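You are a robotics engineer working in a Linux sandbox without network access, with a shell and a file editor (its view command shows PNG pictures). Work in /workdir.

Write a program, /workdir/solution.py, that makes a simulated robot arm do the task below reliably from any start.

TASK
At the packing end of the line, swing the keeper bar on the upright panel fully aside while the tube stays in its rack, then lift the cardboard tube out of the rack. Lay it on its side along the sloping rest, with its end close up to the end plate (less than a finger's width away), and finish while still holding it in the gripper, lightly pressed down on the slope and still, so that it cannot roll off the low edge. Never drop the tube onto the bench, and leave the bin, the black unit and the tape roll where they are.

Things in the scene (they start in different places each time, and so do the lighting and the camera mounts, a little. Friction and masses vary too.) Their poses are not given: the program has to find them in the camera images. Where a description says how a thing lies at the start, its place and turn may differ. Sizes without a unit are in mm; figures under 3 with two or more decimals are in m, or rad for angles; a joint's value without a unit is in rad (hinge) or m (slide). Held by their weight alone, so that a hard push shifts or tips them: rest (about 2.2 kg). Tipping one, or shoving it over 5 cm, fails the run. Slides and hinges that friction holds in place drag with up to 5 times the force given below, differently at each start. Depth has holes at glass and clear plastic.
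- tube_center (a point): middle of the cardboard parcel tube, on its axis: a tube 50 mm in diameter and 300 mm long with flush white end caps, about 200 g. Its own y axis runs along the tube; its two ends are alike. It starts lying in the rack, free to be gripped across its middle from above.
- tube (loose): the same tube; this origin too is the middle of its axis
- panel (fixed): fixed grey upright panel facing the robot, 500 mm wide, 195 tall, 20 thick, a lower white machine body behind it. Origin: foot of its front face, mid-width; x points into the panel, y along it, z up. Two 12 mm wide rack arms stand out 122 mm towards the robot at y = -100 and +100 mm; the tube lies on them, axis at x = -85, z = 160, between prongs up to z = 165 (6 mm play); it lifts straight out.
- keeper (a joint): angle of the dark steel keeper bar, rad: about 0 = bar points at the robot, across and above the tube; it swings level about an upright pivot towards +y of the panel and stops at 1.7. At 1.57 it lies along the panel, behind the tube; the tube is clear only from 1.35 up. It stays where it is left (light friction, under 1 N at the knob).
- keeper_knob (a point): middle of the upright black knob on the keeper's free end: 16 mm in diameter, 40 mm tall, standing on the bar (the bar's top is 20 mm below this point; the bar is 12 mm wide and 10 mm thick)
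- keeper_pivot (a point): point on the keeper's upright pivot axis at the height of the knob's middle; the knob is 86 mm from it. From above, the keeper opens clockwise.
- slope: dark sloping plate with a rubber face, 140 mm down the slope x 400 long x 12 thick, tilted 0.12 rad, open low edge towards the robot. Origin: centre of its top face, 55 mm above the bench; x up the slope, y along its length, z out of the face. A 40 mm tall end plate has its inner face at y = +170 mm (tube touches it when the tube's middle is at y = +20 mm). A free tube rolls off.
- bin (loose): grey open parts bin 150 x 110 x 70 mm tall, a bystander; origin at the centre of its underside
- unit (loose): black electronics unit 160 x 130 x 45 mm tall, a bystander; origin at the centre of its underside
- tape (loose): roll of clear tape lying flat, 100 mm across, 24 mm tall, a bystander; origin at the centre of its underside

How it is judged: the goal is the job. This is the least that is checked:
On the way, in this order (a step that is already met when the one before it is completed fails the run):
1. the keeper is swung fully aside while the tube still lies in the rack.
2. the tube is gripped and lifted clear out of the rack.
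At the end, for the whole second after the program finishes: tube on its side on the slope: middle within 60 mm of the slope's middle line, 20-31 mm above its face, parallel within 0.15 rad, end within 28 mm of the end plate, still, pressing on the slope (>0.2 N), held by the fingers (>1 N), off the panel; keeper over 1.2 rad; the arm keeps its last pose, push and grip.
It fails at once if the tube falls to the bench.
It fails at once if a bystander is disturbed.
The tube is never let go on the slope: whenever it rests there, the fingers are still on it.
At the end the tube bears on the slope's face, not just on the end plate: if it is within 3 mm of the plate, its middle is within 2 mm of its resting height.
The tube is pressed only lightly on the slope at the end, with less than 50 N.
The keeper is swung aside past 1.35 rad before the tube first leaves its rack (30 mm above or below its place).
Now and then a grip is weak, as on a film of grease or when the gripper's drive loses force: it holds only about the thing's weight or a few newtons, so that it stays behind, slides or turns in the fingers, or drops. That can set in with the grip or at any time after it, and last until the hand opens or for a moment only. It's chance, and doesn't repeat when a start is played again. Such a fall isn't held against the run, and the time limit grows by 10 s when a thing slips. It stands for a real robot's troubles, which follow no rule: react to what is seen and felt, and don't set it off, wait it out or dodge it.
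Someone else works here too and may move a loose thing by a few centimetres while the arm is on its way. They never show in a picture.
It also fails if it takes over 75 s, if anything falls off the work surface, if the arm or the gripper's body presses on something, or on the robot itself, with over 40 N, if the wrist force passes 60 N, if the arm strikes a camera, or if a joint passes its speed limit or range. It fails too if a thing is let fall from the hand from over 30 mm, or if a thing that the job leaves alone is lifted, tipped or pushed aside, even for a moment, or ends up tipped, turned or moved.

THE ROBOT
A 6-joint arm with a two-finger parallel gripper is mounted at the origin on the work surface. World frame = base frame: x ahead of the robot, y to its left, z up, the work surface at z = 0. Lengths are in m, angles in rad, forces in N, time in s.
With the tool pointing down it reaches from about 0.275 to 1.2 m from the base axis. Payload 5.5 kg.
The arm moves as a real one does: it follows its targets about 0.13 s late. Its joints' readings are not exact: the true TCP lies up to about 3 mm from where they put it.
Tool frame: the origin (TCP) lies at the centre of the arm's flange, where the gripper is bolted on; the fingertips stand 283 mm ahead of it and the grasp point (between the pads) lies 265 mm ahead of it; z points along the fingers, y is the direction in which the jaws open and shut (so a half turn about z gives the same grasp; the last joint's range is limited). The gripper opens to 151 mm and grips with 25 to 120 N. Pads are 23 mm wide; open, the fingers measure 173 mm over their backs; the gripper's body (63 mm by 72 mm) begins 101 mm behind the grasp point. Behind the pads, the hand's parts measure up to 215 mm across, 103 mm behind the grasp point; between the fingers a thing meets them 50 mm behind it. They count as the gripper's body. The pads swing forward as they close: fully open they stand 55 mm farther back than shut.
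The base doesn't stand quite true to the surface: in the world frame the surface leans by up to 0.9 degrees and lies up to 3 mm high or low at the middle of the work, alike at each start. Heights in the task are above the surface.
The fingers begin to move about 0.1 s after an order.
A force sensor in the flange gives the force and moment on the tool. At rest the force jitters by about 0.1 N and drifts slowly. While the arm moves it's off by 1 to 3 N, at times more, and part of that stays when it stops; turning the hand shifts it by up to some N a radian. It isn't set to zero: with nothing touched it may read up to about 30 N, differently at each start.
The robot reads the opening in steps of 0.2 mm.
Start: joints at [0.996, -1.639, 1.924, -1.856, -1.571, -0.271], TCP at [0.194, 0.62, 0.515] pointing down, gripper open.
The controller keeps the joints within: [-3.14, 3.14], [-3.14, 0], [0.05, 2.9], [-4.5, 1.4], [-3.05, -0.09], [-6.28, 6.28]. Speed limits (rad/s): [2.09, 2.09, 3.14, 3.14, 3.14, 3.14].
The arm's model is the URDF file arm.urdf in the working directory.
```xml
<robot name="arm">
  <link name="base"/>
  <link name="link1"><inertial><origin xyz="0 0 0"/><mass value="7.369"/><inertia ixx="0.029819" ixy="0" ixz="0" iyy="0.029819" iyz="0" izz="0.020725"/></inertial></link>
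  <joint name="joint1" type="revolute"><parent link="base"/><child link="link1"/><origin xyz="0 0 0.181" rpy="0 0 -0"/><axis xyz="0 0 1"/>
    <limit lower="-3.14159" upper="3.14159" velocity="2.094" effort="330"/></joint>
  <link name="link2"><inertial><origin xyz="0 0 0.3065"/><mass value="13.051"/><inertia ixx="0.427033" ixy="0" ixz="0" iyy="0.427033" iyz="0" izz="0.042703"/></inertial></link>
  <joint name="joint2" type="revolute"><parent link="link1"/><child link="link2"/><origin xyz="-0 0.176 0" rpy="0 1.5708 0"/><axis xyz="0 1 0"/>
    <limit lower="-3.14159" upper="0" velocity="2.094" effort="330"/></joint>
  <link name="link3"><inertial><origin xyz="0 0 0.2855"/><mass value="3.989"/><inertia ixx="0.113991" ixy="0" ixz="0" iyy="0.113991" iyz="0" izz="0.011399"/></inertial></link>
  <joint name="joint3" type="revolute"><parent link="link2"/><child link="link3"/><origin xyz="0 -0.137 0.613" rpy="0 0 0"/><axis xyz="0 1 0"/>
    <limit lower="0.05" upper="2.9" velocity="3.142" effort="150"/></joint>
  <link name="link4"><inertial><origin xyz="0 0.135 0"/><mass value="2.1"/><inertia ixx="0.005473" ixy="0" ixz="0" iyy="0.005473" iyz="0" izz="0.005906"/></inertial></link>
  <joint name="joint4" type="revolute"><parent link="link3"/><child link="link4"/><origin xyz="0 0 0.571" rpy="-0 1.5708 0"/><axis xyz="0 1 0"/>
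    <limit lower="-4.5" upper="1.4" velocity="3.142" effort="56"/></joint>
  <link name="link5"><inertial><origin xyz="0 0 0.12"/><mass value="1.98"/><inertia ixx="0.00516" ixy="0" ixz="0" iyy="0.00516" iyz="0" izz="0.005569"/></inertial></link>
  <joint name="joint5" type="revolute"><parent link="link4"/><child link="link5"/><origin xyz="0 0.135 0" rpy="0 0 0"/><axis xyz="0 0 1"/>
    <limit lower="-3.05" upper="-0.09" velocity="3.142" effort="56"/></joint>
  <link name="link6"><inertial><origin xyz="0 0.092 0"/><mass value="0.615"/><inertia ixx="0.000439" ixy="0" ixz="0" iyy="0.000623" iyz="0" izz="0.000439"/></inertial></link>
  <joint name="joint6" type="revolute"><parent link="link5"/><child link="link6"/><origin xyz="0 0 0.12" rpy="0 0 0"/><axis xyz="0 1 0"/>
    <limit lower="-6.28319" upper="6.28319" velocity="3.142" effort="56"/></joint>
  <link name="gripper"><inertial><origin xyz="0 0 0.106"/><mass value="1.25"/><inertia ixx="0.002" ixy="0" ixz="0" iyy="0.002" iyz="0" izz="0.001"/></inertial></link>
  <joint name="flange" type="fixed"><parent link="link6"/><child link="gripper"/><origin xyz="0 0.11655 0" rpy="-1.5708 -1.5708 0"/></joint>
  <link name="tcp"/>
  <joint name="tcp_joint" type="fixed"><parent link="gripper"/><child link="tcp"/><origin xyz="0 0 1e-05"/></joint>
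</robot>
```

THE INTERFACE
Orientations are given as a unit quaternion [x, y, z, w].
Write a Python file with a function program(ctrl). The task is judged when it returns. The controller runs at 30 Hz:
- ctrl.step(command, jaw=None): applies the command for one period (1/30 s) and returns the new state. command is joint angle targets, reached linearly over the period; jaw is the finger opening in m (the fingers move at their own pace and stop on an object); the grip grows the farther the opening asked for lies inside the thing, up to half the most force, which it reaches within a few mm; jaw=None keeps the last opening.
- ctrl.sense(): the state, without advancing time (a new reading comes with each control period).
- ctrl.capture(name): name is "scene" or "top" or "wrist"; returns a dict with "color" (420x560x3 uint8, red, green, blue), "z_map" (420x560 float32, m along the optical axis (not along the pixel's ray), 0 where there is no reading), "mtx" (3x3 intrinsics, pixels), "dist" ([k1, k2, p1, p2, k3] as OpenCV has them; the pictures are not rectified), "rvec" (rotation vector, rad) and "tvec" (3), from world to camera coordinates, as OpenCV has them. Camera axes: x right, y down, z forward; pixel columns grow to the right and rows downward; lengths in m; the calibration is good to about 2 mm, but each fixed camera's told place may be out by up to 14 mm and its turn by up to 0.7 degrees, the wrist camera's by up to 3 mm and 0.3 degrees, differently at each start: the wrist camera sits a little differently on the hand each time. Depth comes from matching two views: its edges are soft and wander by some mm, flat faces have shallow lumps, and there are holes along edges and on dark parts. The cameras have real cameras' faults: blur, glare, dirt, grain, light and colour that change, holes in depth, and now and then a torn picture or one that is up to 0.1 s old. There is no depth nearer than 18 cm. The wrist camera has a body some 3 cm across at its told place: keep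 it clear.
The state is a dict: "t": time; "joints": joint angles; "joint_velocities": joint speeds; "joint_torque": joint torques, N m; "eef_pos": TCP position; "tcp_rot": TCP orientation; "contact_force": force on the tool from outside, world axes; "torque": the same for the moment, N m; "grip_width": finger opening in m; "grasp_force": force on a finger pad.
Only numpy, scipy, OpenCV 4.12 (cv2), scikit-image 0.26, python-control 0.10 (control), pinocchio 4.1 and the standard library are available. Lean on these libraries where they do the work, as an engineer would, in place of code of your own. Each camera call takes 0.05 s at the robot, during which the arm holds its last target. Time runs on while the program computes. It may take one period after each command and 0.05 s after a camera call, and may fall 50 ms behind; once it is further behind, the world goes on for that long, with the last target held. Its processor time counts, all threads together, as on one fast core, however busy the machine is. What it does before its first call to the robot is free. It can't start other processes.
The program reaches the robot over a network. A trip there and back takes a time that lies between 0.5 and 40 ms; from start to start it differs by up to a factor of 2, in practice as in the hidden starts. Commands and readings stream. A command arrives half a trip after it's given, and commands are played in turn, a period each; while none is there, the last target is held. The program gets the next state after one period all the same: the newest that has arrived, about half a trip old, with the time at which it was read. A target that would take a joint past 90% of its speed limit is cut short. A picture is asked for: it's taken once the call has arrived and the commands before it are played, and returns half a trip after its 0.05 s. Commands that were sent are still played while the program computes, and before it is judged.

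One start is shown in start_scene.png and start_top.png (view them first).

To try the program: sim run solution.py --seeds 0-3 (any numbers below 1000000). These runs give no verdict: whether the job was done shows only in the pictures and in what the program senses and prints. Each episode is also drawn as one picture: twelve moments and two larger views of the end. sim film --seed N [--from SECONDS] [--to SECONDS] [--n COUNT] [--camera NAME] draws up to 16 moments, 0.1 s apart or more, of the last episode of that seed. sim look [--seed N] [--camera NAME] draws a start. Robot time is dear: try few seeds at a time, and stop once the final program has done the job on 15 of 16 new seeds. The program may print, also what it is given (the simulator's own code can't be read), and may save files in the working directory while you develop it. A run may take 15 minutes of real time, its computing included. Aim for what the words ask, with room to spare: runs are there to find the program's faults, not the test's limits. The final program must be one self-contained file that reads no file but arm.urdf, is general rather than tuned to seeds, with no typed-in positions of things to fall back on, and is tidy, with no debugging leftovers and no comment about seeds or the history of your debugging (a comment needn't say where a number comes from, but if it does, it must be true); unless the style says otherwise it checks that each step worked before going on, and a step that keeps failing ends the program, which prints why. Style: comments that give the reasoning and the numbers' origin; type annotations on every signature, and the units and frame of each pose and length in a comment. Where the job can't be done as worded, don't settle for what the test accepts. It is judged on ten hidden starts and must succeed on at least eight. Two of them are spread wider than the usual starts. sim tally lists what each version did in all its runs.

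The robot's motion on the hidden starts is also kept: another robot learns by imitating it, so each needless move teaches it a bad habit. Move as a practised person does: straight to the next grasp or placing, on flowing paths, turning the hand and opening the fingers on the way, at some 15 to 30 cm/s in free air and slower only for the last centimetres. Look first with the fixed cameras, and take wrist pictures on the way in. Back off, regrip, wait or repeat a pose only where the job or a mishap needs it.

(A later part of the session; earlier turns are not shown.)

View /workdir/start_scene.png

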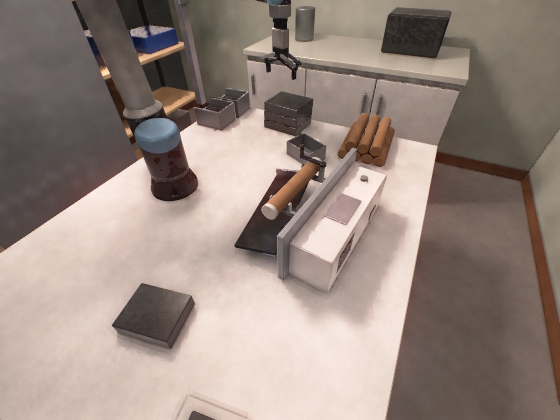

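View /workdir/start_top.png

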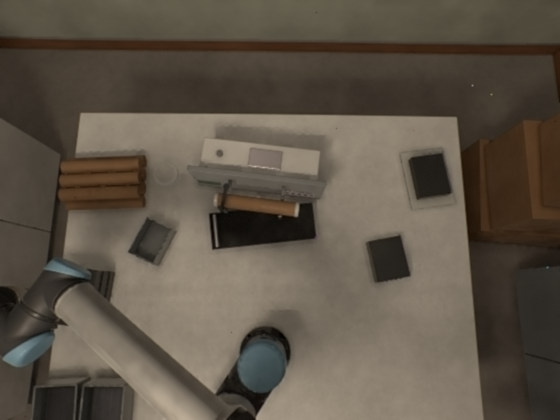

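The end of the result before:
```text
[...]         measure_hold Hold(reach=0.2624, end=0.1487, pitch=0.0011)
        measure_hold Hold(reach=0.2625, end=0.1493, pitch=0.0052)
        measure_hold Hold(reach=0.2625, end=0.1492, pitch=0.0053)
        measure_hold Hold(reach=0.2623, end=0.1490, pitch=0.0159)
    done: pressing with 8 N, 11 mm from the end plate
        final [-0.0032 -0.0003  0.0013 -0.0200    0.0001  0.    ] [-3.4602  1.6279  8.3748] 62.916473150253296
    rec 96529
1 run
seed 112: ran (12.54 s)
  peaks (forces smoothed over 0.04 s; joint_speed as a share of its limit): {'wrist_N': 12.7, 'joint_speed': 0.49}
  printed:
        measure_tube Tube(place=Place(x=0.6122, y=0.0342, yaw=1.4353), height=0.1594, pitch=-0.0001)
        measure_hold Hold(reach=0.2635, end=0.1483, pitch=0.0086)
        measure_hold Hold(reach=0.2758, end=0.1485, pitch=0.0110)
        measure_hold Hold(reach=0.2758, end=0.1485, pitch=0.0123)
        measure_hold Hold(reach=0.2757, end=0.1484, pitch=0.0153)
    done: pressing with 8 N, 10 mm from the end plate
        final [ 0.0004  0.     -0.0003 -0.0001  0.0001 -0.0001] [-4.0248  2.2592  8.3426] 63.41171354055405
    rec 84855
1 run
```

```bash
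cd /workdir; (cat dev/rec.py dev/hook2.py; cat <<'E'
T0=1.0;DUR=0.3;W=0.0496
_pl=plan_laying
plan_laying=lambda p,s,g:_pl(p,s,g if len(g)==1 else np.array([.035]))
E
) > dev/turn.py; sim run dev/turn.py --seeds 113 | grep -v -e drawn -e cpu -e _keeper; cat solution.py; awk 'length>110' solution.py | wc -l
```

```text
seed 113: ran (13.78 s)
  peaks (forces smoothed over 0.04 s; joint_speed as a share of its limit): {'wrist_N': 11.47, 'joint_speed': 0.52}
  printed:
        measure_slope Place(x=0.4199, y=0.1086, yaw=-0.0800)
        measure_tube Tube(place=Place(x=0.6046, y=-0.1630, yaw=1.5665), height=0.1592, pitch=-0.0012)
        measure_slope Place(x=0.4283, y=0.1129, yaw=-0.0800)
        measure_hold Hold(reach=0.2636, end=0.1155, pitch=0.0046)
        measure_slope Place(x=0.4204, y=0.1110, yaw=-0.0700)
        measure_hold Hold(reach=0.2637, end=0.1156, pitch=0.0090)
        measure_slope Place(x=0.4216, y=0.1112, yaw=-0.0600)
        measure_hold Hold(reach=0.2636, end=0.1156, pitch=0.0087)
        plan Laying(up_slope=0.0000, lean=0.1200, grip=0.0344, stand_off=0.0000) rel [-0.2659  0.3002]
        measure_hold Hold(reach=0.2637, end=0.1156, pitch=0.0128)
        measure_slope Place(x=0.4195, y=0.1095, yaw=-0.0600)
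    done: pressing with 8 N, 8 mm from the end plate
        final [ 0.0021  0.0018 -0.0004  0.      0.     -0.    ] [-4.6487 -0.6246  8.3303] 63.117809146642685
    rec 89954
1 run
"""Swing the keeper aside, lift the tube from its rack and hold it down on the slope.

The top camera finds the panel and the slope to a few centimetres. Wrist pictures taken
on the way in bring each of them to a few millimetres just before it is needed.

Units: m, rad, N, s. "World" is the robot's base frame. A "height" is measured up from
the bench, which leans a little in the world and is therefore fitted in every picture.
"Bench coordinates" are (world x, world y, height).
"""
from __future__ import annotations

from collections import deque
from dataclasses import dataclass
from typing import Any, Callable

import cv2
import numpy as np
import pinocchio as pin
from scipy.optimize import least_squares
from scipy.spatial.transform import Rotation

Array = np.ndarray

# Sizes given with the task, m.
TUBE_RADIUS, TUBE_LENGTH = 0.025, 0.300
PANEL_WIDTH, PANEL_THICKNESS, PANEL_HEIGHT = 0.500, 0.020, 0.195
RACK_ARM_Y, RACK_ARM_REACH, RACK_ARM_WIDTH = 0.100, 0.122, 0.012  # panel frame
RACK_AXIS_X, RACK_AXIS_HEIGHT, PRONG_HEIGHT = -0.085, 0.160, 0.165  # panel frame
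KEEPER_RADIUS, KNOB_RADIUS, KNOB_LENGTH, BAR_WIDTH = 0.086, 0.008, 0.040, 0.012
SLOPE_WIDTH, SLOPE_LENGTH, SLOPE_HEIGHT = 0.140, 0.400, 0.055
SLOPE_TILT = 0.12  # rad
END_PLATE_Y = 0.170  # its inner face, slope frame
GRASP_REACH = 0.265  # grasp point ahead of the flange, tool frame

# Sizes of the fixture measured in wrist pictures, m.
PIVOT = np.array([-0.040, 0.100])  # keeper's axis, panel frame
BAR_HEIGHT = 0.199  # top of the keeper bar
CAP_LENGTH = 0.013  # white at each end of the tube


class Failure(Exception):
    """A step did not work; the message says why."""


# ------------------------------------------------------------------------------ seeing


@dataclass(frozen=True)
class Place:
    """A level frame on the bench: origin (world x, y; m) and turn about z (rad)."""

    x: float
    y: float
    yaw: float

    def local(self, points: Array) -> Array:
        """Bench coordinates (..., 2 or 3; m) to this frame; heights are kept."""
        c, s = np.cos(self.yaw), np.sin(self.yaw)
        out = np.array(points, dtype=float)
        dx, dy = out[..., 0] - self.x, out[..., 1] - self.y
        out[..., 0], out[..., 1] = c * dx + s * dy, c * dy - s * dx
        return out

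    def bench(self, points: Array) -> Array:
        """This frame's coordinates (..., 2 or 3; m) to bench coordinates."""
        c, s = np.cos(self.yaw), np.sin(self.yaw)
        out = np.array(points, dtype=float)
        x, y = out[..., 0].copy(), out[..., 1].copy()
        out[..., 0], out[..., 1] = self.x + c * x - s * y, self.y + s * x + c * y
        return out

    def moved(self, dx: float, dy: float, dyaw: float = 0.0) -> Place:
        """The frame shifted along its own axes (m) and turned (rad)."""
        return Place(*self.bench([dx, dy]), self.yaw + dyaw)

    def distance(self, other: Place) -> float:
        """Distance between the origins, m."""
        return float(np.hypot(self.x - other.x, self.y - other.y))


_RAYS: dict[bytes, Array] = {}


def pixel_rays(picture: dict[str, Any]) -> Array:
    """Each pixel's ray in the camera frame, scaled to z = 1; computed once per lens."""
    key = np.asarray(picture["mtx"]).tobytes()
    if key not in _RAYS:
        rows, cols = picture["z_map"].shape
        pixels = np.dstack(np.meshgrid(np.arange(cols), np.arange(rows))).astype(np.float32)
        flat = cv2.undistortPoints(pixels.reshape(-1, 1, 2), picture["mtx"], picture["dist"])
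        _RAYS[key] = np.dstack([flat.reshape(rows, cols, 2), np.ones((rows, cols), np.float32)])
    return _RAYS[key]


class View:
    """One picture, with its depth turned into bench coordinates (m; NaN = no reading)."""

    def __init__(self, picture: dict[str, Any]) -> None:
        self.picture = picture
        self.rotation = cv2.Rodrigues(np.asarray(picture["rvec"], float))[0]  # world to camera
        self.eye = -self.rotation.T @ np.asarray(picture["tvec"], float)  # world, m
        self.rays = pixel_rays(picture)
        depth = picture["z_map"]
        # Soft depth edges leave points hanging between near and far surfaces. They show
        # as a jump of over 5 % of the depth among neighbouring pixels.
        box = np.ones((3, 3), np.uint8)
        jump = cv2.dilate(depth, box) - cv2.erode(np.where(depth > 0, depth, np.float32(9)), box)
        depth = np.where((depth > 0) & (jump < 0.05 * depth), depth, np.float32("nan"))
        self.cloud = cv2.transform(self.rays * depth[..., None], np.c_[self.rotation.T, self.eye])
        self.plane = self._fit_bench()  # world z = plane . (x, y, 1)
        a, b, c = self.plane.astype(np.float32)
        self.cloud[..., 2] -= a * self.cloud[..., 0] + b * self.cloud[..., 1] + c

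    def _fit_bench(self) -> Array:
        """Robust plane through the bench; it also takes out the camera's error of tilt."""
        points = self.cloud[::5, ::5].reshape(-1, 3)
        points = points[(np.abs(points[:, 2]) < 0.05) & (np.hypot(*points[:, :2].T) < 1.0)]
        if len(points) < 300:
            raise Failure("the bench is not in the picture")
        design = np.c_[points[:, :2], np.ones(len(points))]
        plane = np.array([0.0, 0.0, np.median(points[:, 2])])
        for band in (0.015, 0.010, 0.006, 0.006):
            near = np.abs(points[:, 2] - design @ plane) < band
            plane = np.linalg.lstsq(design[near], points[near, 2], rcond=None)[0]
        return plane

    def points(self, place: Place, low: tuple, high: tuple) -> Array:
        """The readings inside a box; box and result in the place's frame, m."""
        heights = self.cloud[..., 2]
        points = place.local(self.cloud[(heights > low[2]) & (heights < high[2])])
        return points[np.all((points > low) & (points < high), axis=1)]

    def cardboard(self) -> Array:
        """Mask of the brown pixels, judged after balancing the light on the white bench."""
        color = cv2.blur(self.picture["color"], (3, 3))
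        white = np.median(color[::6, ::6][np.abs(self.cloud[::6, ::6, 2]) < 0.006], axis=0)
        red, green = (color[..., k] * np.float32(1 / white[k]) for k in (0, 1))
        # Red against green withstands glare best: this contrast measured 0.07 to 0.12 on the
        # tube and about 0 on all that is grey. The 0.4 keeps the grain in dark parts out.
        return red - green > 0.04 * (red + green + 0.4)

    def pixels(self, points: Array) -> Array:
        """Where points (..., 3; bench coordinates, m) appear: (column, row), float32."""
        world = np.array(points, dtype=float)
        world[..., 2] += world[..., :2] @ self.plane[:2] + self.plane[2]
        camera = (world - self.eye) @ self.rotation.T
        flat = camera[..., :2] / np.maximum(camera[..., 2:], 1e-3)
        k1, k2 = self.picture["dist"][:2]
        r2 = np.minimum((flat**2).sum(axis=-1, keepdims=True), 4.0)
        mtx = np.asarray(self.picture["mtx"])
        return (flat * (1 + k1 * r2 + k2 * r2**2) * np.diag(mtx)[:2] + mtx[:2, 2]).astype(np.float32)


def match_top_face(view: View, around: Place, size: tuple, height: float, tilt: float,
                   reach: tuple, turns: Array, cell: float, rim: float = 0.0,
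                   panel: Place | None = None) -> tuple[Place, float]:
    """Find a raised rectangular face; return its centre and a score (1 = all of it seen).

    The face measures size (x, y) and lies at height, rising by tilt along x. It is sought
    within reach (x, y) of around, in that frame, at each of turns, on a grid of cell (m).
    A cell votes for the face if its pixel reads that height, and against it if the camera
    sees through to something lower; holes and hidden cells abstain. Votes in a border of
    width rim count the other way, which tells the face from larger things of its height.
    The panel, if given, is ruled out: its upright front passes through every height.
    """
    half = np.array(size) / 2
    span = np.array(reach) + np.array(reach[::-1]) * np.sin(np.abs(turns).max())
    nx, ny = ((half + reach + half[::-1] * np.sin(np.abs(turns).max()) + rim) / cell + 4).astype(int)
    x, y = np.meshgrid(np.arange(-nx, nx + 1) * cell, np.arange(-ny, ny + 1) * cell)
    level = height + np.tan(tilt) * np.clip(x, -half[0], half[0])
    cells = around.bench(np.dstack([x, y, level]))
    pixels = view.pixels(cells)
    seen = cv2.remap(np.ascontiguousarray(view.cloud[..., 2]), pixels, None, cv2.INTER_NEAREST,
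                     borderValue=float("nan")) - level
    votes = (np.abs(seen) < 0.016).astype(np.float32) - (seen < -0.025)
    if panel is not None:
        inside = panel.local(cells)
        votes[(inside[..., 0] > -0.010) & (np.abs(inside[..., 1]) < PANEL_WIDTH / 2)] = -1.0
    votes = cv2.GaussianBlur(votes, (0, 0), 1.5)  # puts an edge midway in its band of holes
    inner = tuple(2 * round(side / cell - 0.5) + 1 for side in half)
    outer = tuple(n + 2 * round(rim / cell) for n in inner)
    window = ((np.abs(x) <= span[0]) & (np.abs(y) <= span[1])).astype(np.uint8)
    doubt = (0.03 * np.hypot(x, y)).astype(np.float32)  # where the picture is silent, keep the guess
    best = (around, -np.inf)
    for turn in turns:
        warp = cv2.getRotationMatrix2D((int(nx), int(ny)), float(np.degrees(turn)), 1.0)
        turned = cv2.warpAffine(votes, warp, votes.shape[::-1])
        scores = cv2.boxFilter(turned, -1, inner, borderType=cv2.BORDER_CONSTANT)
        if rim:
            share = np.prod(inner) / np.prod(outer)
            whole = cv2.boxFilter(turned, -1, outer, borderType=cv2.BORDER_CONSTANT)
            scores = (scores - (whole - share * scores) / (1 - share)) / 2
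        _, score, _, (i, j) = cv2.minMaxLoc(scores - doubt - np.float32(0.01 * abs(turn)), window)
        if score > best[1]:
            best = (around.moved(0, 0, turn).moved(x[j, i], y[j, i]), score)
    return best


def spot_fixtures(view: View) -> tuple[Place, Place]:
    """Rough frames of the panel and the slope, sought all over the bench ahead of the arm."""
    turns = np.arange(-0.6, 0.61, 0.04)
    ridge, score = match_top_face(view, Place(0.65, 0.0, 0.0), (PANEL_THICKNESS, PANEL_WIDTH),
                                  PANEL_HEIGHT, 0.0, (0.35, 0.50), turns, 0.006, 0.024)
    if score < 0.3:
        raise Failure("the panel is not to be seen")
    slope, score = match_top_face(view, Place(ridge.x - 0.2, 0.0, 0.0), (SLOPE_WIDTH, SLOPE_LENGTH),
                                  SLOPE_HEIGHT, 0.0, (0.20, 0.50), turns, 0.007, 0.021)
    if score < 0.25:
        raise Failure("the slope is not to be seen")
    return ridge.moved(-PANEL_THICKNESS / 2, 0.0), slope


def measure_panel(view: View, guess: Place) -> Place:
    """Correct the panel frame's x and turn from its front face in a wrist view."""
    points = view.points(guess, (-0.06, -0.24, 0.07), (0.06, 0.24, 0.18))
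    if len(points) < 200:
        raise Failure("too little of the panel's face is in view")
    # The face is by far the most crowded upright plane in that box.
    best = (0, 0.0, 0.0)
    for lean in np.arange(-0.08, 0.081, 0.02):
        counts, edges = np.histogram(points[:, 0] - lean * points[:, 1], 30, (-0.06, 0.06))
        best = max(best, (counts.max(), lean, edges[counts.argmax()] + 0.002))
    line = np.array(best[1:])
    for band in (0.006, 0.004, 0.003):
        face = points[np.abs(points[:, 0] - np.polyval(line, points[:, 1])) < band]
        line = np.polyfit(face[:, 1], face[:, 0], 1)
    if len(face) < 150 or np.ptp(face[:, 1]) < 0.12:
        raise Failure("the panel's face is not plain in the picture")
    return guess.moved(line[1], 0.0, -np.arctan(line[0]))


def keeper_axis(angle: float | Array) -> Array:
    """Unit vector from pivot to knob in the panel frame, for a keeper angle (rad)."""
    return np.stack([-np.cos(angle), np.sin(angle)], axis=-1)


def measure_keeper(view: View, panel: Place, reach: float) -> tuple[Place, float | None]:
    """The panel frame with its y corrected by up to reach (m), and the keeper's angle (rad).

    The bar's top, the knob and the tops of the rack arms are fitted together, so that a
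    hole in the depth of one of these dark parts does no harm. The angle is None if the
    keeper is hidden.
    """
    box = view.points(panel, (-0.15, -0.16, 0.128), (-0.008, 0.25, BAR_HEIGHT + KNOB_LENGTH + 0.005))
    bar = box[(np.abs(box[:, 2] - BAR_HEIGHT) < 0.005) & (box[:, 1] > -0.05), :2] - PIVOT
    knob = box[box[:, 2] > BAR_HEIGHT + 0.012, :2] - PIVOT
    arms = box[(box[:, 2] < 0.140) & (box[:, 0] > -0.045), 1]
    bar, knob, arms = (part[:: len(part) // 120 + 1] for part in (bar, knob, arms))

    def misses(shift: float, angle: float | Array) -> tuple[Array, Array, Array]:
        """Distance (m) of each point from the middle of its part; one row per angle."""
        axis = keeper_axis(np.atleast_1d(angle))[:, None, :]
        offset = bar - (0.0, shift)
        along = np.clip((offset * axis).sum(-1, keepdims=True), 0.0, KEEPER_RADIUS)
        return (np.linalg.norm(offset - along * axis, axis=-1),
                np.linalg.norm(knob - (0.0, shift) - KEEPER_RADIUS * axis, axis=-1),
                np.abs(np.abs(arms - shift) - RACK_ARM_Y)[None])

    angles = np.arange(-0.4, 1.75, 0.06)
    shifts = np.arange(-reach, reach + 1e-6, 0.004)
    scores = [sum(np.exp(-((miss / 0.009) ** 2)).sum(-1) for miss in misses(shift, angles))
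              for shift in shifts]
    i, j = np.unravel_index(np.argmax(scores), np.shape(scores))
    fit = np.array([shifts[i], angles[j]])
    for _ in range(2):
        on_part = np.hstack(misses(*fit))[0] < 0.011
        if on_part[: len(bar) + len(knob)].sum() < 30:
            return panel.moved(0.0, shifts[i] if len(arms) > 20 else 0.0), None
        fit = least_squares(lambda p: np.hstack(misses(*p))[0][on_part], fit,
                            x_scale=(0.01, 0.1), max_nfev=8).x
    return panel.moved(0.0, fit[0]), float(fit[1])
< truncated lines 290-824 >
... * sweep, height) - knob

        arm.strokes.append(Stroke(arc, max(sweep / SWING_SPEED, 0.35), 0.35))
        arm.finish(0.15)
        # The fork now lies open towards the tube's middle, so the hand can leave at once.
        arm.move_z(knob[2] + TRAVEL_HEIGHT - height, NEAR_SPEED, 0.35)
        arm.finish(0.6)
        arm.force_limit = CRASH_FORCE

    def open_keeper(self) -> View:
        """Swing the keeper aside; return the view, from over the tube, that shows it open."""
        angle = 0.1
        for _ in range(TRIES):
            try:
                view, angle = self.find_knob(angle)
                if angle < KEEPER_CLEAR:
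                    self.swing_keeper(view, angle)
                view = self.come_over(self.racked_tube())
                self.panel, seen = measure_keeper(view, measure_panel(view, self.panel), 0.008)
                self.arm.tick()
                if seen is not None and seen >= KEEPER_CLEAR:
                    return view
                angle = KEEPER_OPEN if seen is None else seen
                raise Failure("the keeper is not seen to be fully aside")
            except Failure as trouble:
                print(f"{trouble}; trying the keeper again")
                self.rise()
        raise Failure("the keeper could not be swung aside")

    # Taking the tube

    def holding_pose(self, tube: Tube, lean: float = 0.0) -> Array:
        """Hand pose (world) that has the tube, held as self.hold says, at the given pose."""
        pitch = np.clip(tube.pitch - self.hold.pitch, -MOST_PITCH, MOST_PITCH)
        pose = self.hand_pose(tube.place, tube.height, lean, pitch)
        axis = np.array([np.cos(self.hold.pitch), 0.0, -np.sin(self.hold.pitch)])
        middle = (0.0, 0.0, self.hold.reach - GRASP_REACH) + (self.hold.end - TUBE_LENGTH / 2) * axis
        pose[:3] -= hand_rotation(pose) @ middle
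        return pose

    def come_over(self, tube: Tube) -> View:
        """Travel to above the tube and take a picture as the hand starts down."""
        arm = self.arm
        arm.jaw = TUBE_OPENING
        across = arm.move_level(self.hand_pose(tube.place, TRAVEL_HEIGHT), FREE_SPEED, 0.45)
        arm.until(lambda: across.left() < 0.3)
        arm.move_z(TRAVEL_HEIGHT - 0.045, NEAR_SPEED, 0.4)
        arm.until(lambda: across.left() < 0.2)
        return self.look()

    def close(self) -> bool:
        """Close on the tube; tell whether the grip is firm and as wide as the tube."""
        arm = self.arm
        arm.jaw = GRIP_OPENING
        arm.force_limit = CRASH_FORCE + 10.0  # closing may nudge the tube against a prong
        firm = arm.until(lambda: arm.state["grasp_force"] > FIRM_GRIP, 0.7)
        arm.holding = firm and abs(arm.state["grip_width"] - 2 * TUBE_RADIUS) < 0.006
        arm.faltered = False
        return arm.holding

    def release(self) -> None:
        """Open the fingers on a tube that is lying down."""
        self.arm.holding, self.arm.jaw = False, TUBE_OPENING
        self.arm.until(lambda: self.arm.state["grip_width"] > TUBE_OPENING - 0.005, 1.0)

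    def lift(self, tube: Tube, grasp: Array) -> bool:
        """Lift straight up from the grasp pose (world); tell whether the grip is sound.

        A tube that slides or turns is put back at once, while it is still over its bed.
        """
        arm = self.arm
        top = grasp[2] + CARRY_HEIGHT - tube.height
        arm.move_z(top, NEAR_SPEED, 0.4)
        arm.until(lambda: arm.pose[2] > grasp[2] + 0.022)
        self.follow_hold(arm.look())
        slid = self.hold.reach > GRIP_REACH + 0.007 or abs(self.hold.pitch) > 0.1
        if slid or arm.state["grasp_force"] < FIRM_GRIP:
            arm.brake()
            arm.faltered = not self.follow_hold(arm.look())
            self.touch_down(grasp[2] + self.hold.reach - GRIP_REACH)
            return False
        arm.until(lambda: arm.pose[2] > top - 0.035)
        arm.force_limit = CRASH_FORCE
        return True

    def take(self, view: View, guess: Tube) -> None:
        """Go down on the tube seen in the view, grip it and lift it."""
        arm = self.arm
        tube = measure_tube(view, guess, 0.025)
        arm.tick()
        grips = np.linspace(-0.03, 0.04, 15)  # further back, its end would leave the picture
        if not self.in_rack(tube):
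            grips = np.array([grip for grip in grips if fingers_fit(view, tube, grip)])
            if not grips.size:
                raise Failure("there is no room for the fingers beside the tube")
        hold = self.hold = Hold(GRIP_REACH, TUBE_LENGTH / 2 - plan_laying(self.panel, self.slope, grips).grip, 0.0)
        grasp = self.holding_pose(tube)
        arm.tare()
        arm.force_limit = 15.0
        across = arm.move_level(grasp, NEAR_SPEED, 0.25)
        arm.until(lambda: across.left() < 0.55)
        arm.move_z(grasp[2], NEAR_SPEED, 0.4)
        self.follow_slope(view)
        for _ in range(TRIES):
            arm.finish(0.1)  # the fingers take 0.1 s to start
            if self.close() and self.lift(tube, grasp):
                return
            print("the grip is unsound; gripping again")
            self.release()
            self.hold = hold
            arm.move(grasp, NEAR_SPEED, 0.15)
        raise Failure("no sound grip on the tube")

    # After a drop

    def in_rack(self, tube: Tube) -> bool:
        """Whether the tube lies between the prongs."""
        x = self.panel.local([tube.place.x, tube.place.y])[0]
        return abs(x - RACK_AXIS_X) < 0.02 and abs(tube.height - RACK_AXIS_HEIGHT) < 0.015

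    def find_tube(self) -> Tube:
        """Watch for the tube until it has stopped rolling."""
        last = None
        for _ in range(20):
            tube = None
            for camera in ("wrist", "scene", "top"):
                found = [t for t in spot_tubes(self.arm.look(camera)) if np.hypot(t.place.x, t.place.y) < 1.0
                         and not np.any(np.hypot(*(self.spares - (t.place.x, t.place.y)).T) < 0.05)]
                if found:
                    tube = min(found, key=lambda t: t.place.distance(self.slope))
                    break
            if tube and self.in_rack(tube):
                return self.racked_tube()
            if tube and last and abs(last.place.local([tube.place.x, tube.place.y])[1]) < 0.003:
                return tube
            last = tube
            self.arm.wait(0.2)
        raise Failure("the tube is not to be seen lying still")

    def draw_out(self, guess: Tube) -> Tube:
        """Fetch a tube that has rolled up to the base to where it can be gripped from above.

        The hand takes it 45 mm from its outer end, where the round base leaves room for a
        finger, and slants outwards so that the wrist stays clear of the shoulder.
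        """
        arm = self.arm
        outer = np.copysign(1.0, -guess.place.local([0.0, 0.0])[0])
        self.hold = Hold(GRIP_REACH, TUBE_LENGTH / 2 - outer * 0.105, outer * MOST_PITCH)
        back = np.r_[-0.10 * hand_rotation(self.holding_pose(guess))[:, 2], 0.0, 0.0, 0.0]
        arm.jaw = TUBE_OPENING
        ready = self.holding_pose(guess) + back
        wide = np.r_[0.08 * ready[:2] / np.hypot(*ready[:2]), 0.02, 0.0, 0.0, 0.0]  # round the shoulder
        arm.move(ready + wide, NEAR_SPEED, 0.5)
        arm.finish(0.5)
        arm.move(ready, NEAR_SPEED, 0.5)
        arm.finish(0.1)
        tube = measure_tube(self.look(), guess, 0.03)
        arm.tare()
        arm.force_limit = 15.0
        arm.move(self.holding_pose(tube) + back / 2, NEAR_SPEED, 0.3)
        arm.finish(0.3)
        arm.move(self.holding_pose(tube), NEAR_SPEED, 0.3)
        arm.finish(0.1)
        try:
            if not self.close():
                raise Failure("no sound grip on the tube's end")
            y = np.clip(tube.place.y, -0.1, 0.1)
            tube = Tube(Place(np.sqrt((INNER_REACH + 0.01) ** 2 - y**2), y, self.slope.yaw + np.pi / 2), TUBE_RADIUS)
            pose = self.holding_pose(tube)
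            arm.move_z(pose[2] + 0.010, NEAR_SPEED, 0.15)
            arm.finish(0.15)
            arm.move_level(pose, NEAR_SPEED, 0.4)
            arm.finish(0.2)
            self.touch_down(pose[2])
        finally:
            self.release()  # it is never more than 10 mm above the bench
        self.rise()
        return tube

    # Laying it down

    def laying_pose(self, stand_off: bool) -> Array:
        """Hand pose (world) with the tube on the slope, or at its stand-off down the slope."""
        plan = plan_laying(self.panel, self.slope, np.array([TUBE_LENGTH / 2 - self.hold.end]))
        up = plan.up_slope - plan.stand_off * stand_off
        height = SLOPE_HEIGHT + up * np.tan(SLOPE_TILT) + TUBE_RADIUS / np.cos(SLOPE_TILT)
        place = self.slope.moved(up, END_PLATE_Y - END_GAP - TUBE_LENGTH / 2, np.pi / 2)
        # A pitch in the hand under 0.025 rad may be only the error of measuring it.
        pitch = self.hold.pitch if abs(self.hold.pitch) < 0.025 else 0.0
        return self.holding_pose(Tube(place, height, pitch), plan.lean)

    def carry(self) -> None:
        """Bring the tube over its place and start it down, looking twice on the way."""
        arm = self.arm
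        pose = self.laying_pose(True)
        across = arm.move_level(pose, FREE_SPEED, 0.45)
        arm.until(lambda: across.left() < 0.3 and arm.pose[2] > arm.goal()[2] - 0.015)
        arm.floor = pose[2]  # the first 0.3 s of the descent stay above the prongs
        for due in (lambda: across.left() < 0.15, lambda: arm.pose[2] < pose[2] + 0.075):
            arm.until(due)
            arm.faltered = False
            view = self.look()
            if not all([self.follow_slope(view), self.follow_hold(view)]):
                arm.faltered = True  # go by what was last seen, but warily
            pose = self.laying_pose(True)
            shift = np.abs(pose - arm.goal()) @ (1, 1, 0, 0.15, 0.05, 0.15)  # at the tube's end, m
            arm.move_level(pose, NEAR_SPEED, 0.2)
            arm.floor = pose[2]
        if shift > 0.012:  # too much to make up while passing the end plate
            arm.floor = None
            arm.finish(0.1)

    def touch_down(self, z: float) -> None:
        """Lower the held tube until it touches, which is expected at hand z (world, m)."""
        arm = self.arm
        arm.floor = z
        arm.tare()
        arm.force_limit = 45.0
        arm.until(lambda: arm.force()[2] > TOUCH_FORCE or arm.base[2] < z - OVERTRAVEL)
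        arm.halt()

    def press(self, z: float) -> float:
        """Settle on a light press, going no lower than hand z (world, m); return it (N)."""
        arm = self.arm
        pushes: deque[float] = deque(maxlen=8)
        for _ in range(round(4.0 / PERIOD)):
            arm.tick()
            pushes.append(arm.force()[2])
            error = pushes[-1] - PRESS_FORCE
            # 0.2 mm/s per N is calm on this contact despite the arm's lag.
            speed = 0.0002 * np.clip(error, -PRESS_FORCE, 5.0)
            if len(pushes) == pushes.maxlen:
                if np.abs(np.array(pushes) - PRESS_FORCE).max() < 2.5 or arm.base[2] <= z:
                    break
                if max(pushes) < TOUCH_FORCE:
                    speed = -CREEP_SPEED / 2
            arm.base = arm.base + (0, 0, speed * PERIOD, 0, 0, 0)
        return float(np.mean(pushes))

    def lay(self) -> None:
        """Set the tube on the slope, press it lightly and check how it lies."""
        arm = self.arm
        skim = np.array([0.0, 0.0, 0.007, 0.0, 0.0, 0.0])
        outside, pose = self.laying_pose(True), self.laying_pose(False)
        if not np.allclose(pose, outside):
            # Skimming in, the tube's top passes 13 mm under the arms (measured: 120 mm high).
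            arm.floor = outside[2]
            arm.until(lambda: arm.base[2] < outside[2] + 0.010)
            arm.floor = None
            arm.tare()
            arm.force_limit = 15.0
            arm.tick()
            self.way_out = outside + skim
            arm.move(pose + skim, NEAR_SPEED / 2, 0.25)
            arm.finish(0.1)
        for _ in range(TRIES):
            self.touch_down(pose[2])
            push = self.press(pose[2] - OVERTRAVEL)
            reach, view = self.hold.reach, arm.look()
            self.follow_hold(view)
            self.follow_slope(view)
            # In a weak grip the slope pushes the tube up the pads instead of building a force.
            if push < TOUCH_FORCE and self.hold.reach > reach - 0.002:
                pose[2] -= OVERTRAVEL
                continue
            pose = self.laying_pose(False)
            miss = arm.measured() - pose
            across, along, above = Place(0.0, 0.0, self.slope.yaw).local(miss[:3])
            if above > 0.007 or abs(miss[5]) > 0.05:
                raise Failure("the tube is not lying flat on the slope")
            if abs(along) < 0.006 and abs(across) < 0.010:
                print(f"done: pressing with {push:.0f} N, {1000 * (END_GAP - along):.0f} mm from the end plate")
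                return
            print("the tube is not where it should be on the slope; moving it over")
            arm.move_z(max(arm.goal()[2], pose[2]) + skim[2], NEAR_SPEED, 0.15)
            arm.finish(0.1)
            arm.move_level(pose, NEAR_SPEED / 2, 0.25)
            arm.finish(0.1)
        raise Failure("the tube does not come to lie properly on the slope")

    def back_off(self) -> None:
        """After a mishap, stop and go up, first drawing a held tube out from under the rack."""
        arm = self.arm
        arm.brake()
        if arm.holding and self.way_out is not None:
            arm.move(self.way_out, NEAR_SPEED / 2, 0.25)
            arm.finish(0.1)
        self.way_out = None
        self.rise()
        if arm.holding:
            view = self.look()
            self.follow_hold(view)
            self.follow_slope(view)

    def run(self) -> None:
        """Do the job, taking it up again from wherever a mishap has left the tube."""
        view, tube = self.open_keeper(), self.racked_tube()
        for attempt in range(TRIES + 1):
            try:
                if attempt:
                    self.back_off()
                if attempt and not self.arm.holding:
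                    tube = self.find_tube()
                    if np.hypot(tube.place.x, tube.place.y) < INNER_REACH - 0.01:
                        tube = self.draw_out(tube)
                    view = self.come_over(tube)
                if not self.arm.holding:
                    self.take(view, tube)
                self.carry()
                self.lay()
                return
            except Failure as trouble:
                print(trouble)
        self.arm.brake()
        raise Failure("the tube could not be laid on the slope")


def program(ctrl: Any) -> None:
    """Do the job, or print why it had to be given up."""
    try:
        Job(Arm(ctrl)).run()
    except Failure as trouble:
        print(f"stopped: {trouble}")
6
```

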